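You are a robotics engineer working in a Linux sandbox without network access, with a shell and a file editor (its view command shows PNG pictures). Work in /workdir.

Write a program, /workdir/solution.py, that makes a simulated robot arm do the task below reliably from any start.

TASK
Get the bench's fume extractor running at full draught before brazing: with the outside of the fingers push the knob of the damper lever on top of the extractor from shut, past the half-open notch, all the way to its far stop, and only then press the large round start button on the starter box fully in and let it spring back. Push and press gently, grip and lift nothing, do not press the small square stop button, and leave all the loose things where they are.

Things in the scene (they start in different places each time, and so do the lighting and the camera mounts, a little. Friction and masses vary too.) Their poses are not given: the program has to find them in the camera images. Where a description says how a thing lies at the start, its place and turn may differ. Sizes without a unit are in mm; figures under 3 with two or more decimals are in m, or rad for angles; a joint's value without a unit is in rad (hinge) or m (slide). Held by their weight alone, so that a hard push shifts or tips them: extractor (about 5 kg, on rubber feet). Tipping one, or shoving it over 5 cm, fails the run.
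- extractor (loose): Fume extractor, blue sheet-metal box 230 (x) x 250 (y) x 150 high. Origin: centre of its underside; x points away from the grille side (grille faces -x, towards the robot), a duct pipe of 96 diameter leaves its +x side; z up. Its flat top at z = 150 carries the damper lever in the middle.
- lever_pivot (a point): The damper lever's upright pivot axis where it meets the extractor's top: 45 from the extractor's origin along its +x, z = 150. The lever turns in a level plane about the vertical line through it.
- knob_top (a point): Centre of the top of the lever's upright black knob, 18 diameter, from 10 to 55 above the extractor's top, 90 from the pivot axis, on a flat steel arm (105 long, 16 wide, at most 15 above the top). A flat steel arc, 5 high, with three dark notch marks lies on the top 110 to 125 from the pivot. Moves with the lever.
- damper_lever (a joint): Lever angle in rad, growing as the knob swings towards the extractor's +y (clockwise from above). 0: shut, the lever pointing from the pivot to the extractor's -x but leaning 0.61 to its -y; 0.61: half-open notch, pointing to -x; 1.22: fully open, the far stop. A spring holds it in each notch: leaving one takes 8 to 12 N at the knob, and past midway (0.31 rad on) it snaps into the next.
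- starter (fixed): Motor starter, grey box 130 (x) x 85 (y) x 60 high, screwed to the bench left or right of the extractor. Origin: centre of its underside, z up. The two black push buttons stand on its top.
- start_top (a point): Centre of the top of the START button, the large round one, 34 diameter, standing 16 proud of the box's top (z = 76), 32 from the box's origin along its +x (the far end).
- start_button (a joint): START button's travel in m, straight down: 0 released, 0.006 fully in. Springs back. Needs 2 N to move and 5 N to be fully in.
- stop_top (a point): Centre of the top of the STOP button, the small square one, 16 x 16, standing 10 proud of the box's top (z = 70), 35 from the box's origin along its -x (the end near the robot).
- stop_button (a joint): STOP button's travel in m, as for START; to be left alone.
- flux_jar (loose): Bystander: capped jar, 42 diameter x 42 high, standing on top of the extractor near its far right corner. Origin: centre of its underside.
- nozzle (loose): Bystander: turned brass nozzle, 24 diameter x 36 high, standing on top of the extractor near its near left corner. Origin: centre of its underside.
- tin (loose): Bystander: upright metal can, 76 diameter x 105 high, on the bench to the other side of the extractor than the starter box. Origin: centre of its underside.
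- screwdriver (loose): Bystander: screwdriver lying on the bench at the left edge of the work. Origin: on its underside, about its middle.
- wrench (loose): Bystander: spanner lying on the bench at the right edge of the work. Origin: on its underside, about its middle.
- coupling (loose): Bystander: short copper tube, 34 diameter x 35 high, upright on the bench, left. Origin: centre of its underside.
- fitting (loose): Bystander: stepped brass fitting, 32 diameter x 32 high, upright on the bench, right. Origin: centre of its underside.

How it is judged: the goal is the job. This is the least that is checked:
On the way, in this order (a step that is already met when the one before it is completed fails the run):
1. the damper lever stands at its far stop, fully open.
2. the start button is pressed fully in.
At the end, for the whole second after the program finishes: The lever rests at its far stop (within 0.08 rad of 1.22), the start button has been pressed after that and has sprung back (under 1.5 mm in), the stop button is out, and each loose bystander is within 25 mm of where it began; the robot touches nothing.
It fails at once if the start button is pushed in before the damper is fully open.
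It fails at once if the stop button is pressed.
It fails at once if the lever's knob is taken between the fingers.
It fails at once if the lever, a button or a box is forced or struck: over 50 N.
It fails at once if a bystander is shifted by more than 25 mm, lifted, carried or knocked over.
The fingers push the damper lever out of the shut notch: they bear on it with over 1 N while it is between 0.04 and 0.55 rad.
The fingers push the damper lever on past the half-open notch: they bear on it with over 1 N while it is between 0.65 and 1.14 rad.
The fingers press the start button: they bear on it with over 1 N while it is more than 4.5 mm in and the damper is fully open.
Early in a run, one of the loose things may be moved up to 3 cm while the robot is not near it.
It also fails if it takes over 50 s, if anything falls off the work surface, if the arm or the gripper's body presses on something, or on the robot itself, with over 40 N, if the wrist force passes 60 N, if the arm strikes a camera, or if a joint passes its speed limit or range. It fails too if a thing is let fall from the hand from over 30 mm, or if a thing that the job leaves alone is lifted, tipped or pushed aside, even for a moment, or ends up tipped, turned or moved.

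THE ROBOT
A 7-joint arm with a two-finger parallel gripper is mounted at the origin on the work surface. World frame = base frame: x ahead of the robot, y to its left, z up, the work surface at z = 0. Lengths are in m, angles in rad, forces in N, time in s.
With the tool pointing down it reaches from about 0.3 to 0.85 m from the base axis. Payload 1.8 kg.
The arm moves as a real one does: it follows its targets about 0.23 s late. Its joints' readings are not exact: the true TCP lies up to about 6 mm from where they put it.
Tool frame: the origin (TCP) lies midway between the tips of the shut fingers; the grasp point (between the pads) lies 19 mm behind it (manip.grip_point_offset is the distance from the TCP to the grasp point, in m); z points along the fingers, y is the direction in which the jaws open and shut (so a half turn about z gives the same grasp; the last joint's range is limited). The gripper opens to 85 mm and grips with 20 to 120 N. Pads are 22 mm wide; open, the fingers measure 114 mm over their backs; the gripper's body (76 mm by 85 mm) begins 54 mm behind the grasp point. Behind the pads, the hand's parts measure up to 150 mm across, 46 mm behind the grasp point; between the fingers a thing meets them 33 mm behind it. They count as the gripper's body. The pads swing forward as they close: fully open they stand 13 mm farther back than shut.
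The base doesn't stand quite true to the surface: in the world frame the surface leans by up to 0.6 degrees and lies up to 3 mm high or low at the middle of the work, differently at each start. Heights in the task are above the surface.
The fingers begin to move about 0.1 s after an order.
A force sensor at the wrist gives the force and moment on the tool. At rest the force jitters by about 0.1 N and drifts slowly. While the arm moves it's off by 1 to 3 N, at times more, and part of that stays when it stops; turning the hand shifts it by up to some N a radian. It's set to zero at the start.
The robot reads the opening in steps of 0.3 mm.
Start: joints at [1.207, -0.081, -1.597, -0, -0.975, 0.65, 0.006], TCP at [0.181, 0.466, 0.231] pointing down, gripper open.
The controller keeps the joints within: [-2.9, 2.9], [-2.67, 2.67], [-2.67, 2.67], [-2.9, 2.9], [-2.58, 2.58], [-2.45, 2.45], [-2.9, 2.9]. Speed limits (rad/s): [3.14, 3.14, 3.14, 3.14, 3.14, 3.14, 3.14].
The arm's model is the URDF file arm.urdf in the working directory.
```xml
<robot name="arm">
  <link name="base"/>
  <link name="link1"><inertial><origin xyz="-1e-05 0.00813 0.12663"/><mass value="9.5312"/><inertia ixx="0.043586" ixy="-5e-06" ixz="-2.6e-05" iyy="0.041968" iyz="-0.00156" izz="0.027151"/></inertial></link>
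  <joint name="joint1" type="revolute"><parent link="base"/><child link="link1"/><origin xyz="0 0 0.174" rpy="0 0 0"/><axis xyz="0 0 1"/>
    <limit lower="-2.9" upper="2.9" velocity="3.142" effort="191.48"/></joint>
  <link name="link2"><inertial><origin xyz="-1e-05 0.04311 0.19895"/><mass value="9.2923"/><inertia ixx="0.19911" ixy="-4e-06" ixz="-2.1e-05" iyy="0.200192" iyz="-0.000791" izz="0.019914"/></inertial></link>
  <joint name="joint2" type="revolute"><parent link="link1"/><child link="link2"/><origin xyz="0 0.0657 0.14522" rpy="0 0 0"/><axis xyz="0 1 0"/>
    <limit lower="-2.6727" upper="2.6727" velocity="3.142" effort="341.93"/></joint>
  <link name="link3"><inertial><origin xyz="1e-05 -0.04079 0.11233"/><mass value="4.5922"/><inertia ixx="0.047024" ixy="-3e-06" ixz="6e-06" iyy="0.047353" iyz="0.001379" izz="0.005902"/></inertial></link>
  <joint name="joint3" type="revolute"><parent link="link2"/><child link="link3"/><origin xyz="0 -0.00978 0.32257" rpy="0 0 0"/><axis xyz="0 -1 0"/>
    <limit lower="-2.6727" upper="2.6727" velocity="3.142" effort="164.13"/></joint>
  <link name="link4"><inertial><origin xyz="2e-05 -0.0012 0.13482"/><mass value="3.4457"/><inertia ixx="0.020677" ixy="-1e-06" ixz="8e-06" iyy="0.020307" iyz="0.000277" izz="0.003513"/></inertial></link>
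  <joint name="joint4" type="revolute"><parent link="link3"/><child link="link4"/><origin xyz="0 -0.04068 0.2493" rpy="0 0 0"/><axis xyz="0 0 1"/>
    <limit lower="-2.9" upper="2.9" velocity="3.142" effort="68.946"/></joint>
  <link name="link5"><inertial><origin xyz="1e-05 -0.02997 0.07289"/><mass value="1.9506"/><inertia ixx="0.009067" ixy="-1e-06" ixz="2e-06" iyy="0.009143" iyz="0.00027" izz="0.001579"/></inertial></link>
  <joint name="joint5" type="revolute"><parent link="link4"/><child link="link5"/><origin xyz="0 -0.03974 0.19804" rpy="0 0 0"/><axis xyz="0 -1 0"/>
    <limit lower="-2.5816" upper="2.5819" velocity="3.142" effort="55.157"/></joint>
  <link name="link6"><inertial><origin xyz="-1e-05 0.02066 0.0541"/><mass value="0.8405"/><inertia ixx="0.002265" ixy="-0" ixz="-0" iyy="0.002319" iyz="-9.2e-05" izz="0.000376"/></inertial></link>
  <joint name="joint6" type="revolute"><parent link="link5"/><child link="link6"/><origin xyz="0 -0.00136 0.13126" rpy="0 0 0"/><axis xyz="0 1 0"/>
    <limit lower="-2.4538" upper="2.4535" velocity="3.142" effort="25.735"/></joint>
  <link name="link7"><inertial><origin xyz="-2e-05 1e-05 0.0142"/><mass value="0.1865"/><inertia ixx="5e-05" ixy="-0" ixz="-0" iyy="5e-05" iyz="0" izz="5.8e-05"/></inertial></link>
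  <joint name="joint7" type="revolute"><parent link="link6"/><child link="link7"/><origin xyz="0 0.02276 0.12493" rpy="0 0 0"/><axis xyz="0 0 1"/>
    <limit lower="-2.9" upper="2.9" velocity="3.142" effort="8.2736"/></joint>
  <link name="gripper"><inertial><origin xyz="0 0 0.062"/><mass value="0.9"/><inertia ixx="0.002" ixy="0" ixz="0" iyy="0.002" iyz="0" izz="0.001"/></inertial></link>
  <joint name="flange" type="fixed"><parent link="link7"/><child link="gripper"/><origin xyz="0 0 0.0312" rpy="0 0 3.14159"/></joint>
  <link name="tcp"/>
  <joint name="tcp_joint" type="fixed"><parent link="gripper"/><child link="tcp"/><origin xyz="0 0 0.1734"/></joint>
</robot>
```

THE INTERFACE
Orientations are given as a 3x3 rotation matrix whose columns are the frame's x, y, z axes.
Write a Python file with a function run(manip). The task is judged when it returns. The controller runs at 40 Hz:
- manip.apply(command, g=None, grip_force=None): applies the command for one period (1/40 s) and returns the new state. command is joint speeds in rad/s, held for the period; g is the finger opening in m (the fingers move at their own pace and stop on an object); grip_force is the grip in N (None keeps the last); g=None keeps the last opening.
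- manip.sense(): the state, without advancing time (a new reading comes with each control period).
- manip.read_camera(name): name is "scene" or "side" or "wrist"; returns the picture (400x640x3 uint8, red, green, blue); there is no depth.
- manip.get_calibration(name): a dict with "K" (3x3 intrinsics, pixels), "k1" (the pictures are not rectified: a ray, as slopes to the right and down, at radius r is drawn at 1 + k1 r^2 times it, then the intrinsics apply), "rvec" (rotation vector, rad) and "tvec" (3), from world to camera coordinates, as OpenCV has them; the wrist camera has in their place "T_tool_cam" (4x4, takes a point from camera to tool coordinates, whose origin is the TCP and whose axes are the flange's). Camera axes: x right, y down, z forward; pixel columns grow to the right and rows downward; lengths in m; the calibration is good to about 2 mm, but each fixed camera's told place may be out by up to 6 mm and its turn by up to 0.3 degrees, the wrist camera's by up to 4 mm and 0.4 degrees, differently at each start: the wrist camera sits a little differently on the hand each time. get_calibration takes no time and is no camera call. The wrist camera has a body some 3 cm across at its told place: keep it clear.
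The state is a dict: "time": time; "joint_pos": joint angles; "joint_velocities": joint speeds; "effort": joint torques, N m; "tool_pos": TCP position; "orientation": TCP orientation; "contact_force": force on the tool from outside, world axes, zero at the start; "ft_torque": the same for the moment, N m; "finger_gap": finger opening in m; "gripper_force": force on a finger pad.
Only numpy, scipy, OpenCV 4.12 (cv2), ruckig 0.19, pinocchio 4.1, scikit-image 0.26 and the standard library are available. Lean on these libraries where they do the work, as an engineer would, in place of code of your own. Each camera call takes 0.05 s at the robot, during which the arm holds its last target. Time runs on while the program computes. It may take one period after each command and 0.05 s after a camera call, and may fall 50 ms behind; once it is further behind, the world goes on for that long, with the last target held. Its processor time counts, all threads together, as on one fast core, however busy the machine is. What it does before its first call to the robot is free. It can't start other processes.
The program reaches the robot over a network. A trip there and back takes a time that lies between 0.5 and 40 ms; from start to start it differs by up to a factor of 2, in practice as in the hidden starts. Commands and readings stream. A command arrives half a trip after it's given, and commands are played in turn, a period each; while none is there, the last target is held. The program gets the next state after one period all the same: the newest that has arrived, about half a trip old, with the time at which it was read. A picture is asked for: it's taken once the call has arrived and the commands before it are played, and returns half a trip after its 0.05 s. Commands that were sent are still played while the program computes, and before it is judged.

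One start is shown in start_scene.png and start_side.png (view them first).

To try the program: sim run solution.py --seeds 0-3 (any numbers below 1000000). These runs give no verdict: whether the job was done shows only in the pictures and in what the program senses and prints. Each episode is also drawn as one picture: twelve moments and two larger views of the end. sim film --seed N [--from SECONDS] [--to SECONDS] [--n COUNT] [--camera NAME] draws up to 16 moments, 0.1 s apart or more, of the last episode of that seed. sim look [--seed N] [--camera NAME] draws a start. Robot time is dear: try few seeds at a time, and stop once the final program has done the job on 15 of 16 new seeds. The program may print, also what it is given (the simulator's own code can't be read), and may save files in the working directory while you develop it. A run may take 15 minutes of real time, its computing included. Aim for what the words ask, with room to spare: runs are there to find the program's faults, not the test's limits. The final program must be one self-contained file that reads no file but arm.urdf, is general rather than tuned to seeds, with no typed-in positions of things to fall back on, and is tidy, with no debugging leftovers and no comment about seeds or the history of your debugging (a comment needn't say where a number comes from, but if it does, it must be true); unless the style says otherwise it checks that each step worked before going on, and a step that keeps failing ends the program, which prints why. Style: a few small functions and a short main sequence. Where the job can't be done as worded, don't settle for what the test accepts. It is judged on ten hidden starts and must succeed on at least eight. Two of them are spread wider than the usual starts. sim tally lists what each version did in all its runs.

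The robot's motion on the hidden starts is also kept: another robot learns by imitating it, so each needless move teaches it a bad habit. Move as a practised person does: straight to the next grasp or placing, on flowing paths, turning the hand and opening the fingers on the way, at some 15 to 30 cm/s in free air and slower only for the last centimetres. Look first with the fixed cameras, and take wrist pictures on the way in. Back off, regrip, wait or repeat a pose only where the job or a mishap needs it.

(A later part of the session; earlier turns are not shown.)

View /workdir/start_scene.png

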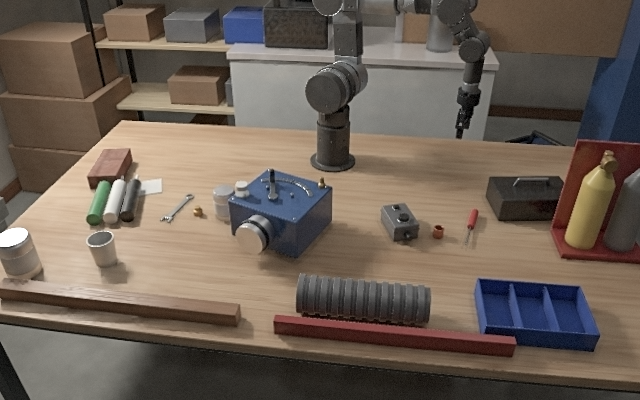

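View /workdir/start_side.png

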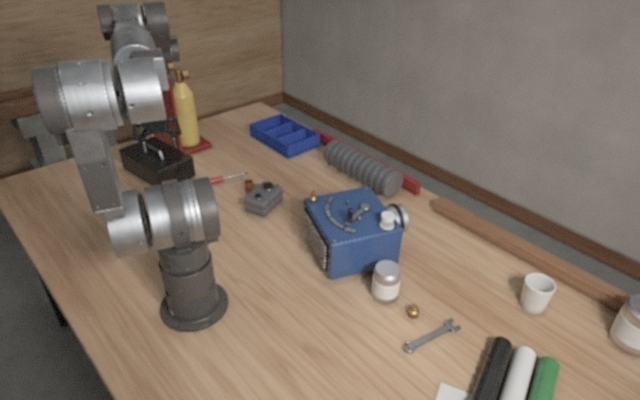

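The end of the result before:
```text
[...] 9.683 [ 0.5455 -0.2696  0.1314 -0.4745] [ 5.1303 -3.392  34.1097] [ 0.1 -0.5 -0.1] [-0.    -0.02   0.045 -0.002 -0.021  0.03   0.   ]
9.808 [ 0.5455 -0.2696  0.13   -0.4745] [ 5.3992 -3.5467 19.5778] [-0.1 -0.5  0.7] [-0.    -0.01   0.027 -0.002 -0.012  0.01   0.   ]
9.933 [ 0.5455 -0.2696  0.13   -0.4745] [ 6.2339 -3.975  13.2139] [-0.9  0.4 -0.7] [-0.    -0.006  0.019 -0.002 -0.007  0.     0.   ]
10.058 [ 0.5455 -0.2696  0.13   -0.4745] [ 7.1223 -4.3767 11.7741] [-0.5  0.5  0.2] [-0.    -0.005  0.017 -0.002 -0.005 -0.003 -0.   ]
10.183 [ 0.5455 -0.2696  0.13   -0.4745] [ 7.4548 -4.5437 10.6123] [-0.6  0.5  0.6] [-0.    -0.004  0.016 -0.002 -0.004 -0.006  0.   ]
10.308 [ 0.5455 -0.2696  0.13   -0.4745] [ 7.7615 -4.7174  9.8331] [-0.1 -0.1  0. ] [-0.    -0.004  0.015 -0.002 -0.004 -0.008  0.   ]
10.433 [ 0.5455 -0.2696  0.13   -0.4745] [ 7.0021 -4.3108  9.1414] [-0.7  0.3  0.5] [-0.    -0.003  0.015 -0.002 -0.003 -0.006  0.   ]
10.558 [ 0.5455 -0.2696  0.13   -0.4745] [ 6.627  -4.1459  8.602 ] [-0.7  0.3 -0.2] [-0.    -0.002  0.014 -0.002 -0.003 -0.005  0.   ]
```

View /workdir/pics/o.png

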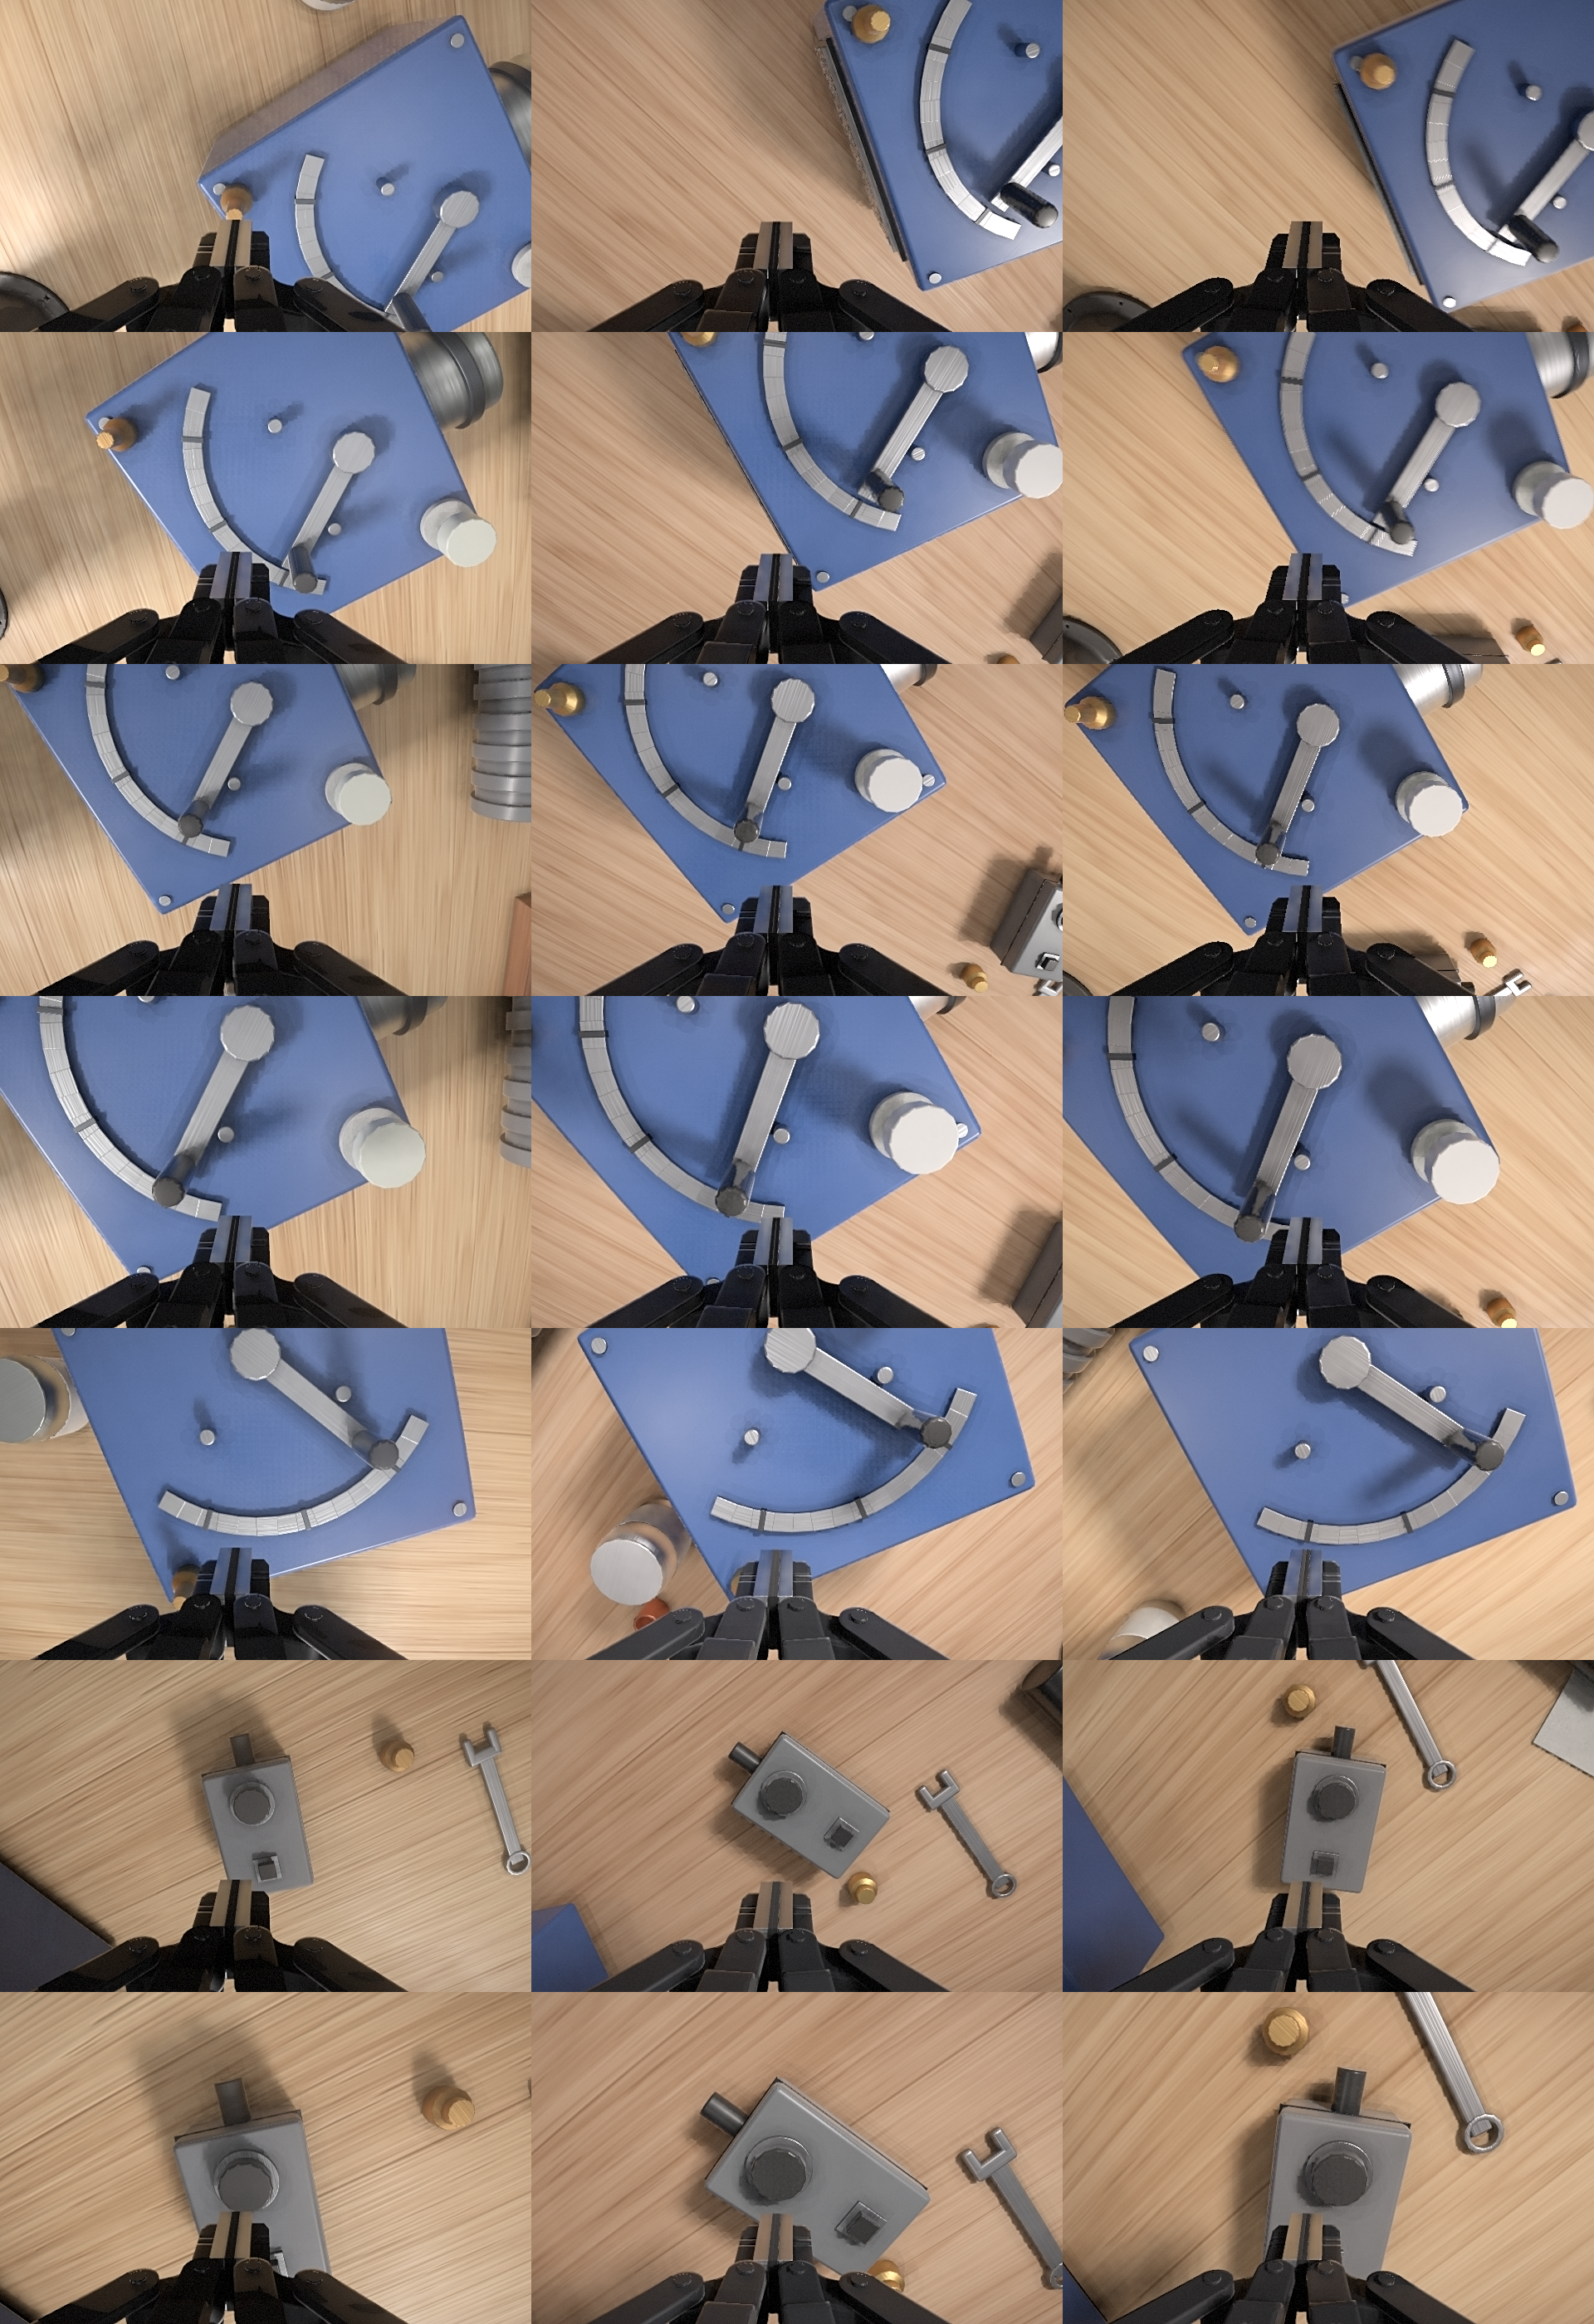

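```bash
cd /workdir; cat > dev/lag.py <<'E'
import pickle,glob,cv2,numpy as np,pinocchio as pin
from scipy.optimize import least_squares
from scipy.signal import lfilter
np.set_printoptions(precision=4,suppress=True,linewidth=200)
M=pin.buildModelFromUrdf('arm.urdf');Dt=M.createData();F=M.getFrameId('tcp')
def fk(q): pin.framesForwardKinematics(M,Dt,q); return Dt.oMf[F].translation.copy()
Q0=np.array([1.207,-0.081,-1.597,0,-0.975,0.65,0.006])
print(fk(Q0))
for f in sorted(glob.glob('data/hov_*.pkl')):
    d=pickle.load(open(f,'rb'));L=d['log']
    t=np.array([l[2]['time'] for l in L]);q=np.array([l[1] for l in L]);m=np.array([l[2]['joint_pos'] for l in L])
    T=np.arange(0,t[-1],.005)
    def pred(p):
        u=np.array([np.interp(T-p[0],t,q[:,j]) for j in range(7)]).T;a=np.exp(-.005/p[1])
        y=lfilter([1-a],[1,-a],u-u[0],axis=0)+u[0]
        return np.array([np.interp(t,T,y[:,j]) for j in range(7)]).T+p[2:]
    r=least_squares(lambda p:(pred(p)-m)[30:].ravel(),[.1,.1]+[0]*7);print(r.x,'start-first',Q0-m[0],np.abs(fk(m[5])-L[5][2]['tool_pos']).max())
    e=np.array([fk(a)-fk(b) for a,b in zip(m,pred(r.x))])*1000;print(e[::12].round(1).T)
E
python3 dev/lag.py
```

```text
[0.1809 0.4664 0.2313]
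[ 0.1016  0.1225 -0.0008 -0.0057  0.0101 -0.0013  0.0023 -0.0004  0.0005] start-first [-0.0003 -0.0052  0.012  -0.0013  0.0023 -0.0004 -0.0002] 5.551115123125783e-17
[[-3.  -3.  -1.3  0.1 -1.5 -3.6 -3.3 -1.  -0.1  0.3  2.3 -1.1  0.5  0.7  2.9  2.3  2.3  2.4  3.   1.4 -1.4 -2.4 -2.1 -2.2 -2.1 -2.3 -1.1  1.1  0.7  0.9 -0.8  0.6  1.8]
 [-5.1 -0.1  1.7  1.4 -0.4 -0.3 -0.3  0.4  0.9  0.5  0.6  0.3  0.5  0.5 -1.8 -1.6 -1.3 -1.1 -0.6  0.2  1.4  0.7  0.2  0.2  0.6  0.2  0.2  0.1 -0.  -0.2  0.7 -0.1 -0.7]
 [-8.4 -1.9  0.3  1.3 -2.5 -1.3 -2.3 -0.4  0.9  0.9  4.5 -0.8  1.   0.6 -1.2 -0.4 -0.1  0.1  0.6  0.6  0.9 -1.2 -1.  -1.2 -1.8 -3.  -2.2  1.4  1.1  3.4 -1.9  0.5  0.8]]
[ 0.1005  0.1225 -0.0005 -0.006   0.0104 -0.0012  0.0009 -0.001   0.0005] start-first [-0.0002 -0.0053  0.012  -0.0013  0.0022 -0.0003 -0.0002] 1.1102230246251565e-16
[[-2.8 -2.8 -0.5  0.2  1.8 -3.  -3.1 -2.3  0.8  0.5  1.5 -0.9  0.1  0.9  1.  -1.6 -1.5 -1.3 -1.2  0.2  0.5 -0.   3.1  0.1 -0.5 -0.4 -0.4 -0.7  1.7  0.8  2.7 -1.1 -0.4  1.2  1.4]
 [-4.9  0.1  1.5  0.9  1.6 -1.1 -0.7 -0.7  0.4  0.4  0.3  0.3  0.3  0.3 -0.5 -2.5 -2.4 -2.4 -2.3 -1.3  0.2  2.8  2.1  1.   0.9  1.   1.   0.3 -0.1  0.2 -1.4  1.2  0.7 -0.4 -0.5]
 [-8.6 -2.1  0.4  1.5  1.7 -0.6 -1.1 -1.5  0.8  0.8  2.   0.3 -0.   0.5 -0.1 -2.5 -2.5 -2.6 -2.7 -1.1  0.6  0.6  1.6  1.2 -0.1 -0.7 -1.6 -3.2  0.7  0.7  3.8 -1.  -1.7  1.3  0.7]]
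[ 0.1019  0.122  -0.001  -0.0066 -0.0013 -0.0013  0.0016 -0.0013  0.0004] start-first [-0.0002 -0.0055  0.0001 -0.0013  0.0024 -0.0004 -0.0002] 5.551115123125783e-17
[[-1.5 -1.7 -0.3  0.5  1.4 -1.4 -2.4 -3.2 -3.1 -0.7  0.2  0.4  3.3 -1.4  0.5  0.5  1.2  2.7  3.3  1.3  0.6  0.5  0.3  0.4  0.4 -3.3 -3.2 -3.1 -0.9  0.6  1.2  0.6 -0.6  0.8  1. ]
 [-0.6  3.4  1.8  1.2  1.3 -0.7 -0.5  0.2  0.3  0.4  0.9  0.7  0.   1.   0.6  0.4 -2.6 -2.6 -2.3 -2.1 -1.7 -0.2  1.6  1.4  0.2  1.2  1.7  1.5  0.7  0.8 -0.2  0.2  1.3  0.  -0.2]
 [-2.7  1.9  1.4  2.6  3.   0.6  0.5 -0.3 -1.6 -0.3  0.5  0.3  4.5 -1.6  0.7  0.4 -2.  -2.5 -2.9 -5.7 -6.1 -0.9  1.2  1.8  2.2  1.1  0.5 -0.5  0.3  0.4  0.8  1.4 -2.4  0.2 -0.7]]
```

```bash
cd /workdir; cat > solution.py <<'E'
"""Open the fume extractor's damper with the back of a finger, then press START.

The fixed cameras find both boxes and wrist pictures taken on the way in refine
them. A pose, of a box or of the downward-pointing hand, is (x, y, z, yaw).
"""
from collections import namedtuple

import cv2
import numpy as np
import pinocchio as pin
from scipy.interpolate import CubicHermiteSpline, PchipInterpolator
from scipy.optimize import least_squares

cv2.setNumThreads(1)

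# Robot
DT = 1 / 40
START_JOINTS = np.array([1.207, -0.081, -1.597, 0.0, -0.975, 0.65, 0.006])
MAX_JOINT_SPEED = 2.4
CAMERA_CALL = 0.05
FINGER_BACK = 0.0145            # from the TCP to the back of a shut finger

# Extractor, in its own frame
TOP_HALF, TOP_Z = (0.115, 0.125), 0.150
PIVOT_X, HUB_RADIUS, ARM_Z = 0.045, 0.016, 0.163
ARC_RADII, ARC_Z = (0.110, 0.125), 0.155
KNOB_ORBIT, KNOB_RADIUS = 0.090, 0.009
HALF_OPEN, FULL_OPEN = 0.61, 1.22

# Starter, in its own frame
LID_HALF, LID_Z = (0.065, 0.0425), 0.060
START_X, START_RADIUS, START_Z, START_TRAVEL = 0.032, 0.017, 0.076, 0.006
STOP_X, STOP_HALF = -0.035, 0.008

# Motion
PUSH_Z = TOP_Z + 0.028          # fingertips above the lever's arm, beside its knob
CLEAR_Z = TOP_Z + 0.080         # fingertips above everything on the extractor
FREE_SPEED, NEAR_SPEED, PUSH_SPEED, TOUCH_SPEED, PRESS_SPEED = 0.24, 0.13, 0.06, 0.02, 0.008
TURN_SPEED = 1.2
FORCE_LIMIT = 28.0
ATTEMPTS = 3

View = namedtuple("View", "blue light cal rotation origin")


class Failure(Exception):
    """A step did not work; the message says why."""


# ---------------------------------------------------------------- geometry

def turn(yaw):
    return pin.rpy.rpyToMatrix(0.0, 0.0, yaw)


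def to_world(pose, points):
    return np.asarray(points) @ turn(pose[3]).T + pose[:3]


def about_pivot(radius, angle, z):
    """Points in the extractor's frame at a radius from the pivot and a lever angle."""
    lean = angle - HALF_OPEN
    return np.stack(np.broadcast_arrays(PIVOT_X - radius * np.cos(lean), radius * np.sin(lean), z), -1)


def level_grid(centre, half, cell):
    x, y = (np.arange(-n, n + 1) * cell for n in np.rint(np.divide(half, cell)))
    return np.stack(np.broadcast_arrays(x[:, None], y[None, :], 0.0), -1) + centre


# ---------------------------------------------------------------- vision

def make_view(image, cal, rotation, origin):
    """Log blue/red ratio (wood < grey = 0 < blue paint) and log brightness, with the camera's pose."""
    rgb = image.astype(np.float32) + 6.0
    light = cv2.cvtColor(rgb, cv2.COLOR_RGB2GRAY)
    return View(cv2.log(rgb[..., 2] / rgb[..., 0]), cv2.log(light), cal, rotation, origin)


def fixed_view(manip, name):
    cal = manip.get_calibration(name)
    rotation = cv2.Rodrigues(np.asarray(cal["rvec"]))[0].T
    return make_view(manip.read_camera(name), cal, rotation, -rotation @ cal["tvec"])


def sample(view, layer, points):
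    """A view's layer at a 2-D array of world points; NaN outside the picture."""
    cam = (points - view.origin) @ view.rotation
    ray = cam[..., :2] / cam[..., 2:]
    ray *= 1 + view.cal["k1"] * np.minimum(ray[..., :1] ** 2 + ray[..., 1:] ** 2, 2.0)
    pixels = ray @ view.cal["K"][:2, :2].T + view.cal["K"][:2, 2]
    return cv2.remap(layer, pixels.astype(np.float32), None, cv2.INTER_LINEAR, borderValue=np.nan)


def paint(view, points):
    """1 on blue paint, 0 on anything else."""
    return np.clip((sample(view, view.blue, points) - 0.1) / 0.3, 0, 1)


def contrast(plan, cell, yaw, *parts):
    """Slide (weight, mask) parts, turned by yaw, over a plan view: the weighted sum of their means."""
    kernel = sum(weight * mask / mask.sum() for weight, mask in parts).astype(np.float32)
    middle = (len(kernel) - 1) / 2
    kernel = cv2.warpAffine(kernel, cv2.getRotationMatrix2D((middle, middle), np.degrees(yaw), 1), kernel.shape)
    return cv2.filter2D(plan, -1, kernel, borderType=cv2.BORDER_REPLICATE)


def best_match(scores, grid, yaws, least, what):
    k, i, j = np.unravel_index(np.argmax(scores), np.shape(scores))
    if scores[k][i, j] < least:
        raise Failure(f"cannot see the {what}")
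    return np.array([grid[i, j, 0], grid[i, j, 1], 0.0, yaws[k]])


def find_extractor(views, centre, half, yaws, cell=0.005):
    """Match the blue top, with its steel arc, in plan views."""
    grid = level_grid((*centre, TOP_Z), half, cell)
    plan = np.nan_to_num(np.fmin.reduce([paint(view, grid) for view in views]), nan=0.5)
    x, y, _ = level_grid(0.0, (0.2, 0.2), cell).transpose(2, 0, 1)
    beyond = np.maximum(abs(x) - TOP_HALF[0], abs(y) - TOP_HALF[1])
    radius, lean = np.hypot(PIVOT_X - x, y), np.arctan2(y, PIVOT_X - x)
    steel = (radius < HUB_RADIUS) | (radius > ARC_RADII[0]) & (radius < ARC_RADII[1]) & (abs(lean) < 0.75)
    parts = (1.0, (beyond < 0) & ~steel), (-0.65, (beyond > 0) & (beyond < 0.025)), (-0.35, steel)
    return best_match([contrast(plan, cell, yaw, *parts) for yaw in yaws], grid, yaws, 0.12, "extractor")


def find_starter(views, centre, half, yaws, cell):
    """Match the grey lid, with its two dark buttons, in plan views."""
    grid = level_grid((*centre, LID_Z), half, cell)
    grey = np.mean([np.nan_to_num(np.clip(1 - abs(sample(view, view.blue, grid) - 0.03) / 0.3, 0, 1))
                    for view in views], 0)
    window = np.ones((2 * int(0.025 / cell) + 1,) * 2, np.uint8)
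    lights = [np.nan_to_num(sample(view, view.light, grid + (0, 0, 0.012))) for view in views]
    dark = np.mean([cv2.morphologyEx(light, cv2.MORPH_BLACKHAT, window).clip(0, 0.6) for light in lights], 0)
    x, y, _ = level_grid(0.0, (0.108, 0.108), cell).transpose(2, 0, 1)
    beyond = np.maximum(abs(x) - LID_HALF[0], abs(y) - LID_HALF[1])
    start, stop = np.hypot(x - START_X, y) < START_RADIUS, np.maximum(abs(x - STOP_X), abs(y)) < STOP_HALF
    lid = (1.0, beyond < 0), (-1.0, (beyond > 0) & (beyond < 0.02))
    buttons = (0.7, start), (0.3, stop), (-1.0, (beyond < -0.005) & ~start & ~stop)
    scores = [contrast(grey, cell, yaw, *lid).clip(0) * contrast(dark, cell, yaw, *buttons) for yaw in yaws]
    return best_match(scores, grid, yaws, 0.05, "starter")


def paint_edges():
    """Points on the borders of the extractor's blue top, and level normals pointing into the paint."""
    points, normals = [], []
    for radius, z, side, angles in ((ARC_RADII[0], ARC_Z, -1, np.linspace(-0.1, 1.32, 30)),
                                    (ARC_RADII[1], ARC_Z, 1, np.linspace(-0.1, 1.32, 30)),
                                    (HUB_RADIUS, ARM_Z, 1, np.linspace(0, 2 * np.pi, 30))):
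        points.append(about_pivot(radius, angles, z))
        normals.append(about_pivot(side, angles, 0.0) - (PIVOT_X, 0, 0))
    for nx, ny in ((1, 0), (-1, 0), (0, 1), (0, -1)):
        along = np.linspace(-0.9, 0.9, 25)[:, None]
        points.append(((nx, ny, 1) + along * (ny, nx, 0)) * (*TOP_HALF, TOP_Z))
        normals.append(np.tile((-nx, -ny, 0.0), (len(along), 1)))
    return np.vstack(points), np.vstack(normals)


def fit_extractor(view, pose):
    """Refine the extractor's pose, height included, on the paint's borders in a wrist view."""
    local_points, local_normals = paint_edges()
    for reach in (0.012, 0.005):
        points, normals = to_world(pose, local_points), local_normals @ turn(pose[3]).T
        steps = np.linspace(-reach, reach, 41)
        across = sample(view, view.blue, points[:, None] + steps[:, None] * normals[:, None]).clip(0, 0.6)
        rise = np.nan_to_num(across[:, 4:] - across[:, :-4])
        seen = (rise.max(1) > 0.1) & np.isfinite(across).all(1)
        offset, points, normals = steps[2:-2][rise.argmax(1)][seen], points[seen], normals[seen]
        ray = points - view.origin
        jacobian = np.c_[normals[:, :2], -(normals * ray).sum(1) / ray[:, 2],
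                         np.cross(points - pose[:3], normals)[:, 2]]
        if len(offset) < 40:
            raise Failure("too little of the extractor is in the wrist picture")
        fit = least_squares(lambda step: jacobian @ step - offset, np.zeros(4), lambda step: jacobian.copy(),
                            loss="cauchy", f_scale=reach / 6, x_scale=(0.01, 0.01, 0.01, 0.1), ftol=1e-4)
        pose = pose + fit.x
    if np.sum(abs(fit.fun) < 0.0015) < 40:
        raise Failure("the wrist picture does not match the extractor")
    return pose


def lever_angle(view, extractor):
    """The angle at which a strip as wide as the lever's arm covers the least paint."""
    angles = np.arange(-0.3, FULL_OPEN + 0.3, 0.005)
    radii, sideways = (a.ravel() for a in np.meshgrid(np.linspace(0.025, 0.07, 12), np.linspace(-0.009, 0.009, 13)))
    strip = about_pivot(np.hypot(radii, sideways), angles[:, None] + np.arctan2(sideways, radii), ARM_Z)
    painted = np.nan_to_num(paint(view, to_world(extractor, strip)), nan=1.0).mean(1)
    if painted.min() > 0.5:
        raise Failure("cannot see the damper lever")
    return angles[painted < painted.min() + 0.03].mean()
E
cat > dev/w.py <<'E'
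import sys;sys.path.insert(0,'.')
from solution import *
import pickle,glob,time
np.set_printoptions(precision=4,suppress=True,linewidth=200)
def fx(d): return [make_view(d[n],d['c_'+n],cv2.Rodrigues(d['c_'+n]['rvec'])[0].T,-cv2.Rodrigues(d['c_'+n]['rvec'])[0].T@d['c_'+n]['tvec']) for n in('scene','side')]
def wv(d,im,s):
    T=d['c_wrist']['T_tool_cam'];return make_view(im,d['c_wrist'],s['orientation']@T[:3,:3],s['tool_pos']+s['orientation']@T[:3,3])
Y=np.radians(np.arange(-75,76,5))
for f in sorted(glob.glob('data/cap_*.pkl')):
    d=pickle.load(open(f,'rb'));t=time.process_time();V=fx(d);print(find_extractor(V,(.53,0),(.36,.5),Y),find_starter(V,(.53,0),(.32,.6),Y,.004),time.process_time()-t)
out=[]
for f in sorted(glob.glob('data/hov_*.pkl')):
    d=pickle.load(open(f,'rb'));e=d['e'];s=d['st'];print(np.array(e),np.array(s));row=[]
    for k,(im,a,b,_) in enumerate(d['pics']):
      for st in ((a,b) if k<2 else (a,)):
        t=time.process_time();v=wv(d,im,st)
        try:
          if k<5:
            p0=find_extractor([v],np.array(e[:2])+.02,(.19,.19),e[2]+np.radians(np.arange(-12,13,4)));p=fit_extractor(v,p0);print(k,p0,p,to_world(p,(.045,0,.15)),round(lever_angle(v,p),3),round(time.process_time()-t,3))
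          else:
            p=find_starter([v],s[:2],(.11,.11),s[2]+np.radians(np.arange(-12,13,4)),.002);print(k,p,to_world(p,(.032,0,0)),time.process_time()-t)
        except Failure as x: print(k,x);continue
      if k in(2,3,6):
        P=to_world(p,paint_edges()[0]) if k<5 else to_world(p,[(.032+.017*np.cos(a),.017*np.sin(a),.076) for a in np.arange(0,6.3,.2)])
        c=d['c_wrist'];uv=cv2.projectPoints((P-v.origin)@v.rotation,np.zeros(3),np.zeros(3),c['K'],np.array([c['k1'],0,0,0]))[0][:,0];o=im[...,::-1].copy()
        for u in uv: cv2.circle(o,tuple(np.rint(u).astype(int)),1,(0,0,255),-1)
        row.append(o)
    out.append(np.hstack(row))
cv2.imwrite('pics/o.png',np.vstack(out))
E
OMP_NUM_THREADS=1 python3 dev/w.py
```

View /workdir/pics/o.png

```text
[0.495  0.12   0.     0.4363] [ 0.506  -0.268   0.     -0.1745] 0.25843647999999997
[ 0.54    0.075   0.     -0.3491] [ 0.53   -0.384   0.      0.3491] 0.24789326600000006
[ 0.59   -0.045   0.     -0.3491] [ 0.414  -0.384   0.     -0.7854] 0.2428724929999999
[ 0.56  -0.075  0.     0.   ] [ 0.51   -0.324   0.     -0.5236] 0.23903187100000012
[ 0.565  -0.075   0.     -0.3491] [ 0.51   -0.34    0.      0.0873] 0.23548796000000016
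[ 0.5     0.055   0.     -0.1745] [0.454  0.352  0.     0.2618] 0.23510133999999994
[ 0.585  -0.035   0.     -0.2618] [ 0.398   0.364   0.     -0.1745] 0.2318795090000001
[ 0.535   0.075   0.     -0.1745] [ 0.57 -0.24  0.    0.  ] 0.23459879000000017
[0.495  0.125  0.4363 0.2431] [ 0.514  -0.264  -0.1745  0.1227  0.0442]
0 [0.5    0.12   0.     0.2967] [ 0.5015  0.1216 -0.003   0.3546] [0.5437 0.1372 0.147 ] -0.03 0.016
0 [0.51   0.105  0.     0.2967] [ 0.5133  0.1069 -0.0014  0.3614] [0.5554 0.1228 0.1486] -0.03 0.014
1 [0.5    0.12   0.     0.3665] [ 0.5005  0.1205 -0.0043  0.3499] [0.5428 0.1359 0.1457] -0.017 0.014
1 [0.51   0.11   0.     0.2967] [ 0.5114  0.1083 -0.0024  0.3566] [0.5536 0.1241 0.1476] -0.017 0.014
2 [0.5    0.12   0.     0.3665] [ 0.4996  0.1213 -0.0045  0.3509] [0.5418 0.1367 0.1455] -0.022 0.014
3 [0.5    0.12   0.     0.3665] [ 0.4991  0.1212 -0.0044  0.3619] [0.5412 0.1372 0.1456] -0.022 0.014
4 [0.5    0.125  0.     0.3665] [ 0.5007  0.1249 -0.0052  0.354 ] [0.5429 0.1405 0.1448] -0.035 0.014
5 [ 0.518  -0.262   0.     -0.2443] [ 0.549  -0.2697  0.    ] 0.02154026900000039
6 [ 0.526  -0.264   0.     -0.2443] [ 0.557  -0.2717  0.    ] 0.02194589800000024
[ 0.54    0.075  -0.4363  0.537 ] [ 0.53   -0.384   0.3491  0.2393  0.0274]
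0 [ 0.55    0.065   0.     -0.4363] [ 0.5485  0.0606 -0.003  -0.3959] [0.59   0.0433 0.147 ] -0.047 0.016
0 [ 0.555   0.04    0.     -0.4363] [ 0.5558  0.0425 -0.0016 -0.4105] [0.597  0.0246 0.1484] -0.042 0.014
1 [ 0.545   0.065   0.     -0.3665] [ 0.5455  0.0656 -0.0015 -0.3919] [0.5871 0.0484 0.1485] -0.02 0.014
1 [ 0.555   0.05    0.     -0.4363] [ 0.5559  0.0492  0.0006 -0.4105] [0.5972 0.0313 0.1506] -0.017 0.015
2 [ 0.54    0.06    0.     -0.2967] [ 0.5453  0.0642 -0.0009 -0.3881] [0.5869 0.0472 0.1491] -0.022 0.015
3 [ 0.54    0.06    0.     -0.2967] [ 0.5449  0.0641 -0.     -0.3824] [0.5866 0.0473 0.15  ] -0.017 0.016
4 [ 0.545   0.07    0.     -0.4363] [ 0.5446  0.0677 -0.0015 -0.3888] [0.5863 0.0506 0.1485] -0.035 0.014
5 [ 0.538  -0.388   0.      0.3491] [ 0.5681 -0.3771  0.    ] 0.021205028000000237
6 [ 0.538  -0.388   0.      0.3491] [ 0.5681 -0.3771  0.    ] 0.02119697800000031
[ 0.59   -0.05   -0.3491  0.6293] [ 0.414  -0.384  -0.7854  0.1951  0.0383]
0 [ 0.575  -0.075   0.     -0.3491] [ 0.5776 -0.0711 -0.0019 -0.3383] [ 0.62   -0.0861  0.1481] 0.015 0.015
0 [ 0.58   -0.09    0.     -0.4189] [ 0.585  -0.0876 -0.0008 -0.3511] [ 0.6273 -0.1031  0.1492] 0.01 0.014
1 [ 0.575  -0.07    0.     -0.3491] [ 0.5769 -0.0694 -0.0047 -0.3552] [ 0.6191 -0.085   0.1453] -0.02 0.014
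1 [ 0.585  -0.085   0.     -0.3491] [ 0.585  -0.0828 -0.0037 -0.3654] [ 0.627  -0.0989  0.1463] -0.02 0.014
2 [ 0.575  -0.07    0.     -0.2793] [ 0.5746 -0.0678 -0.007  -0.3261] [ 0.6172 -0.0823  0.143 ] -0.005 0.014
3 [ 0.575  -0.065   0.     -0.3491] [ 0.5751 -0.0669 -0.0048 -0.3404] [ 0.6175 -0.0819  0.1452] -0.017 0.014
4 [ 0.575  -0.06    0.     -0.4189] [ 0.5724 -0.0635 -0.007  -0.3346] [ 0.6149 -0.0783  0.143 ] -0.027 0.014
5 [ 0.406 -0.396  0.    -0.925] [ 0.4253 -0.4216  0.    ] 0.021780738999999993
6 [ 0.404  -0.394   0.     -0.8552] [ 0.425  -0.4182  0.    ] 0.022091057999999997
```

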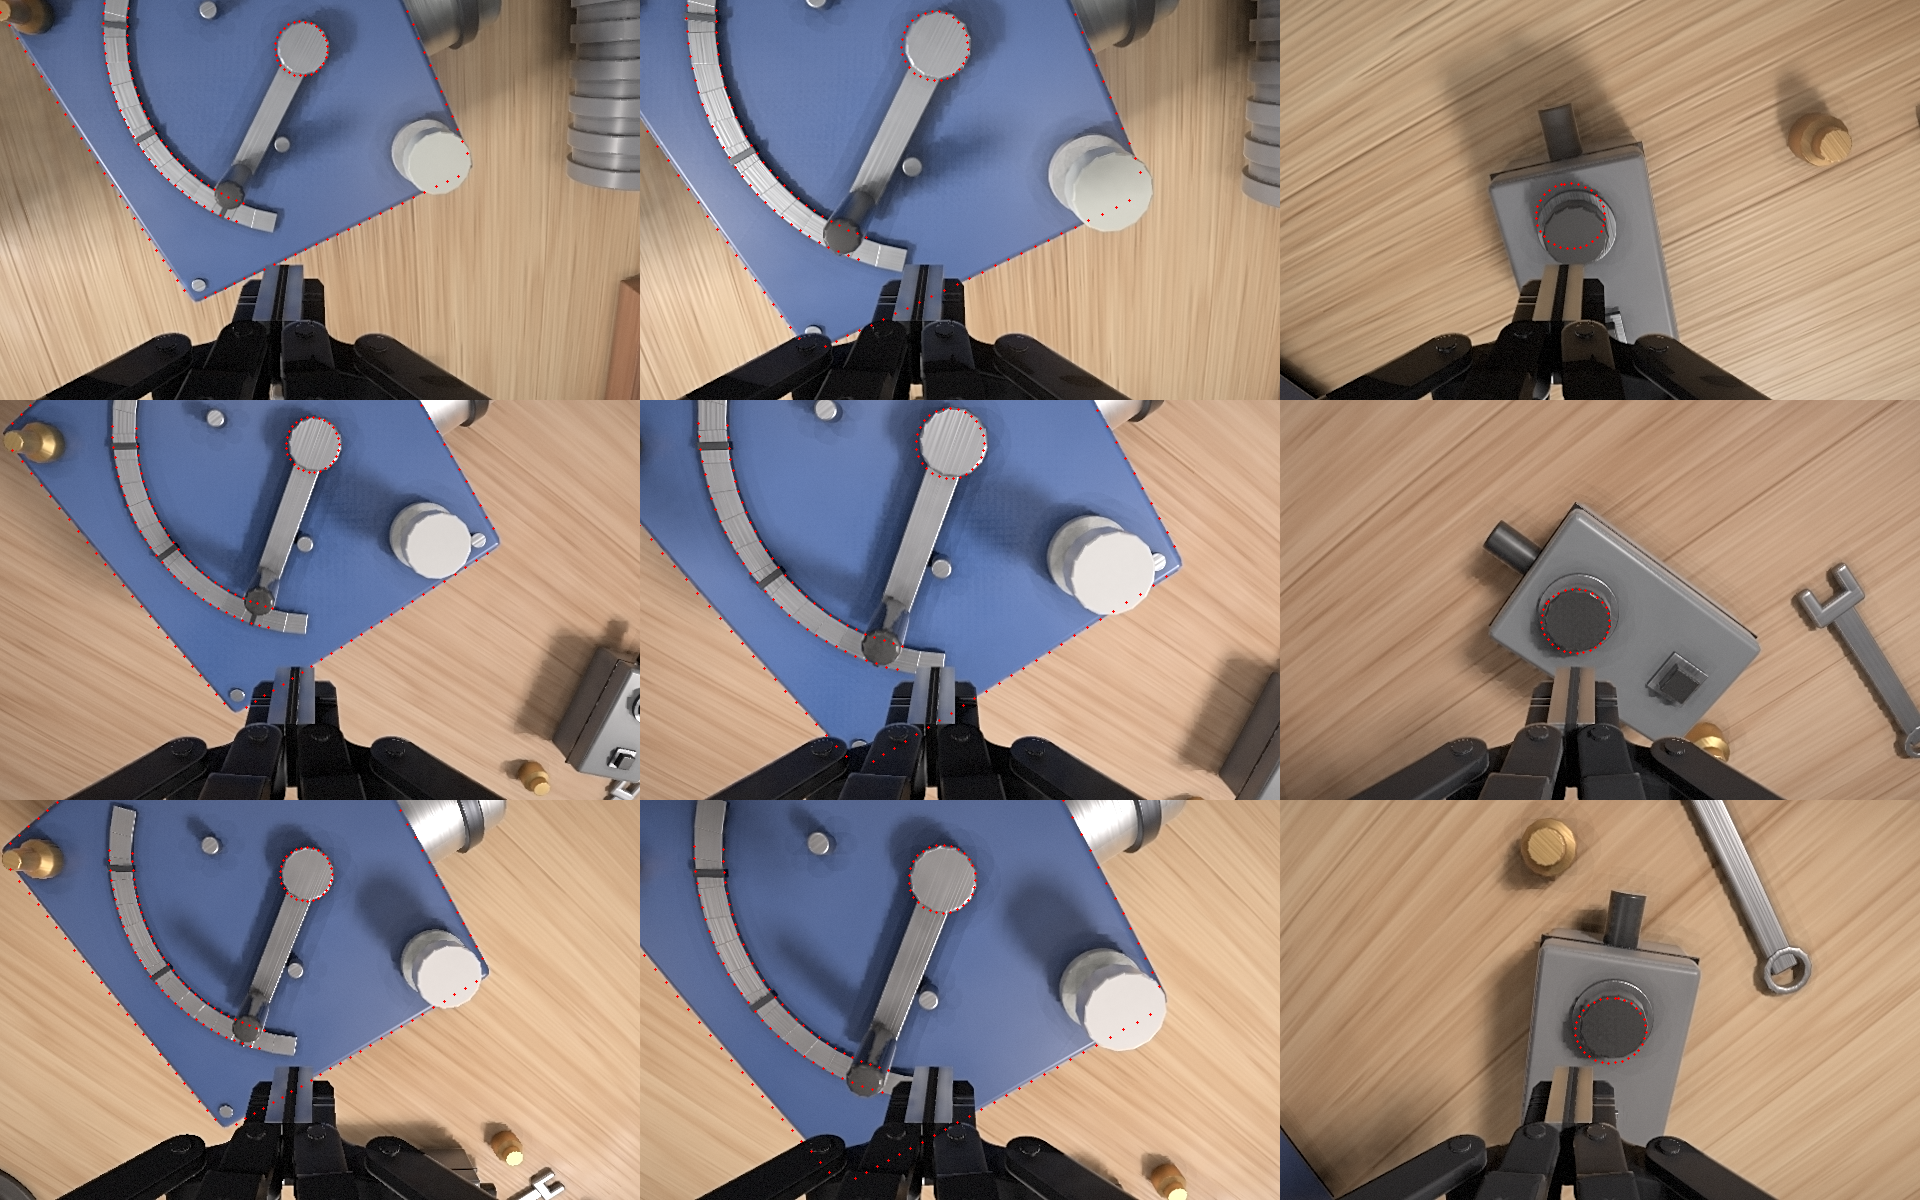

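```bash
cd /workdir; cat > dev/w2.py <<'E'
exec(open('dev/w.py').read().split('Y=np')[0])
lp,ln=paint_edges();grp=np.repeat(np.arange(7),[30,30,30,25,25,25,25]);obs=[];out=[]
for f in sorted(glob.glob('data/hov_*.pkl')):
    d=pickle.load(open(f,'rb'));e=d['e']
    for k,(im,a,b,_) in enumerate(d['pics'][:5]):
        v=wv(d,im,a);p=fit_extractor(v,find_extractor([v],np.array(e[:2]),(.19,.19),e[2]+np.radians(np.arange(-12,13,4))))
        P,N=to_world(p,lp),ln@turn(p[3]).T;st=np.linspace(-.008,.008,65)
        ac=sample(v,v.blue,P[:,None]+st[:,None]*N[:,None]).clip(0,.6);r=np.nan_to_num(ac[:,4:]-ac[:,:-4]);ok=(r.max(1)>.1)&np.isfinite(ac).all(1);o=st[2:-2][r.argmax(1)]
        print(k,[(round(float(np.median(o[ok&(grp==g)]))*1000,1) if (ok&(grp==g)).sum()>4 else None) for g in range(7)])
        if k in(1,2):
            g=to_world(p,level_grid((0,0,.15),(.15,.15),.0005));ch=[sample(v,im[...,c].astype('f4'),g) for c in(2,1,0)];o=np.nan_to_num(np.dstack(ch)).astype('u1')
            cv2.rectangle(o,(50,70),(550,530),(0,0,255));cv2.circle(o,(300,390),220,(0,255,0));cv2.circle(o,(300,390),250,(0,255,0));cv2.circle(o,(300,390),32,(0,255,0));out.append(o)
cv2.imwrite('pics/o.png',np.vstack([np.hstack(out[::2]),np.hstack(out[1::2])]))
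E
python3 dev/w2.py
```

View /workdir/pics/o.png

```text
0 [0.0, -0.5, -0.3, 0.8, 2.3, -0.5, 0.0]
1 [-0.3, 0.3, 0.1, -0.3, 1.5, 0.3, 0.8]
2 [-0.3, 0.5, 0.0, 0.0, 1.5, None, 0.5]
3 [-0.3, 0.5, 0.5, 0.0, 1.2, None, 0.5]
4 [0.0, 0.3, 0.0, None, 2.0, 0.0, 0.0]
0 [0.0, -0.3, None, None, 0.0, None, 0.0]
1 [-0.5, 0.3, 0.6, -0.3, 0.5, None, 0.3]
2 [-0.5, 0.5, 0.6, -0.3, 1.5, None, 0.3]
3 [-0.3, 0.3, 0.5, 0.0, 1.7, None, 0.8]
4 [-0.3, 0.3, -0.7, None, 2.3, 0.0, 0.3]
0 [-0.3, 1.5, -0.9, None, 0.5, 0.0, None]
1 [0.0, 0.8, 0.5, 0.3, 1.4, None, 0.5]
2 [-0.5, 0.3, 0.3, 0.0, 2.3, None, 1.2]
3 [-0.3, 0.0, 0.0, 0.0, 2.8, None, 1.2]
4 [-0.3, 0.3, 0.5, None, 2.3, 0.0, 0.3]
```

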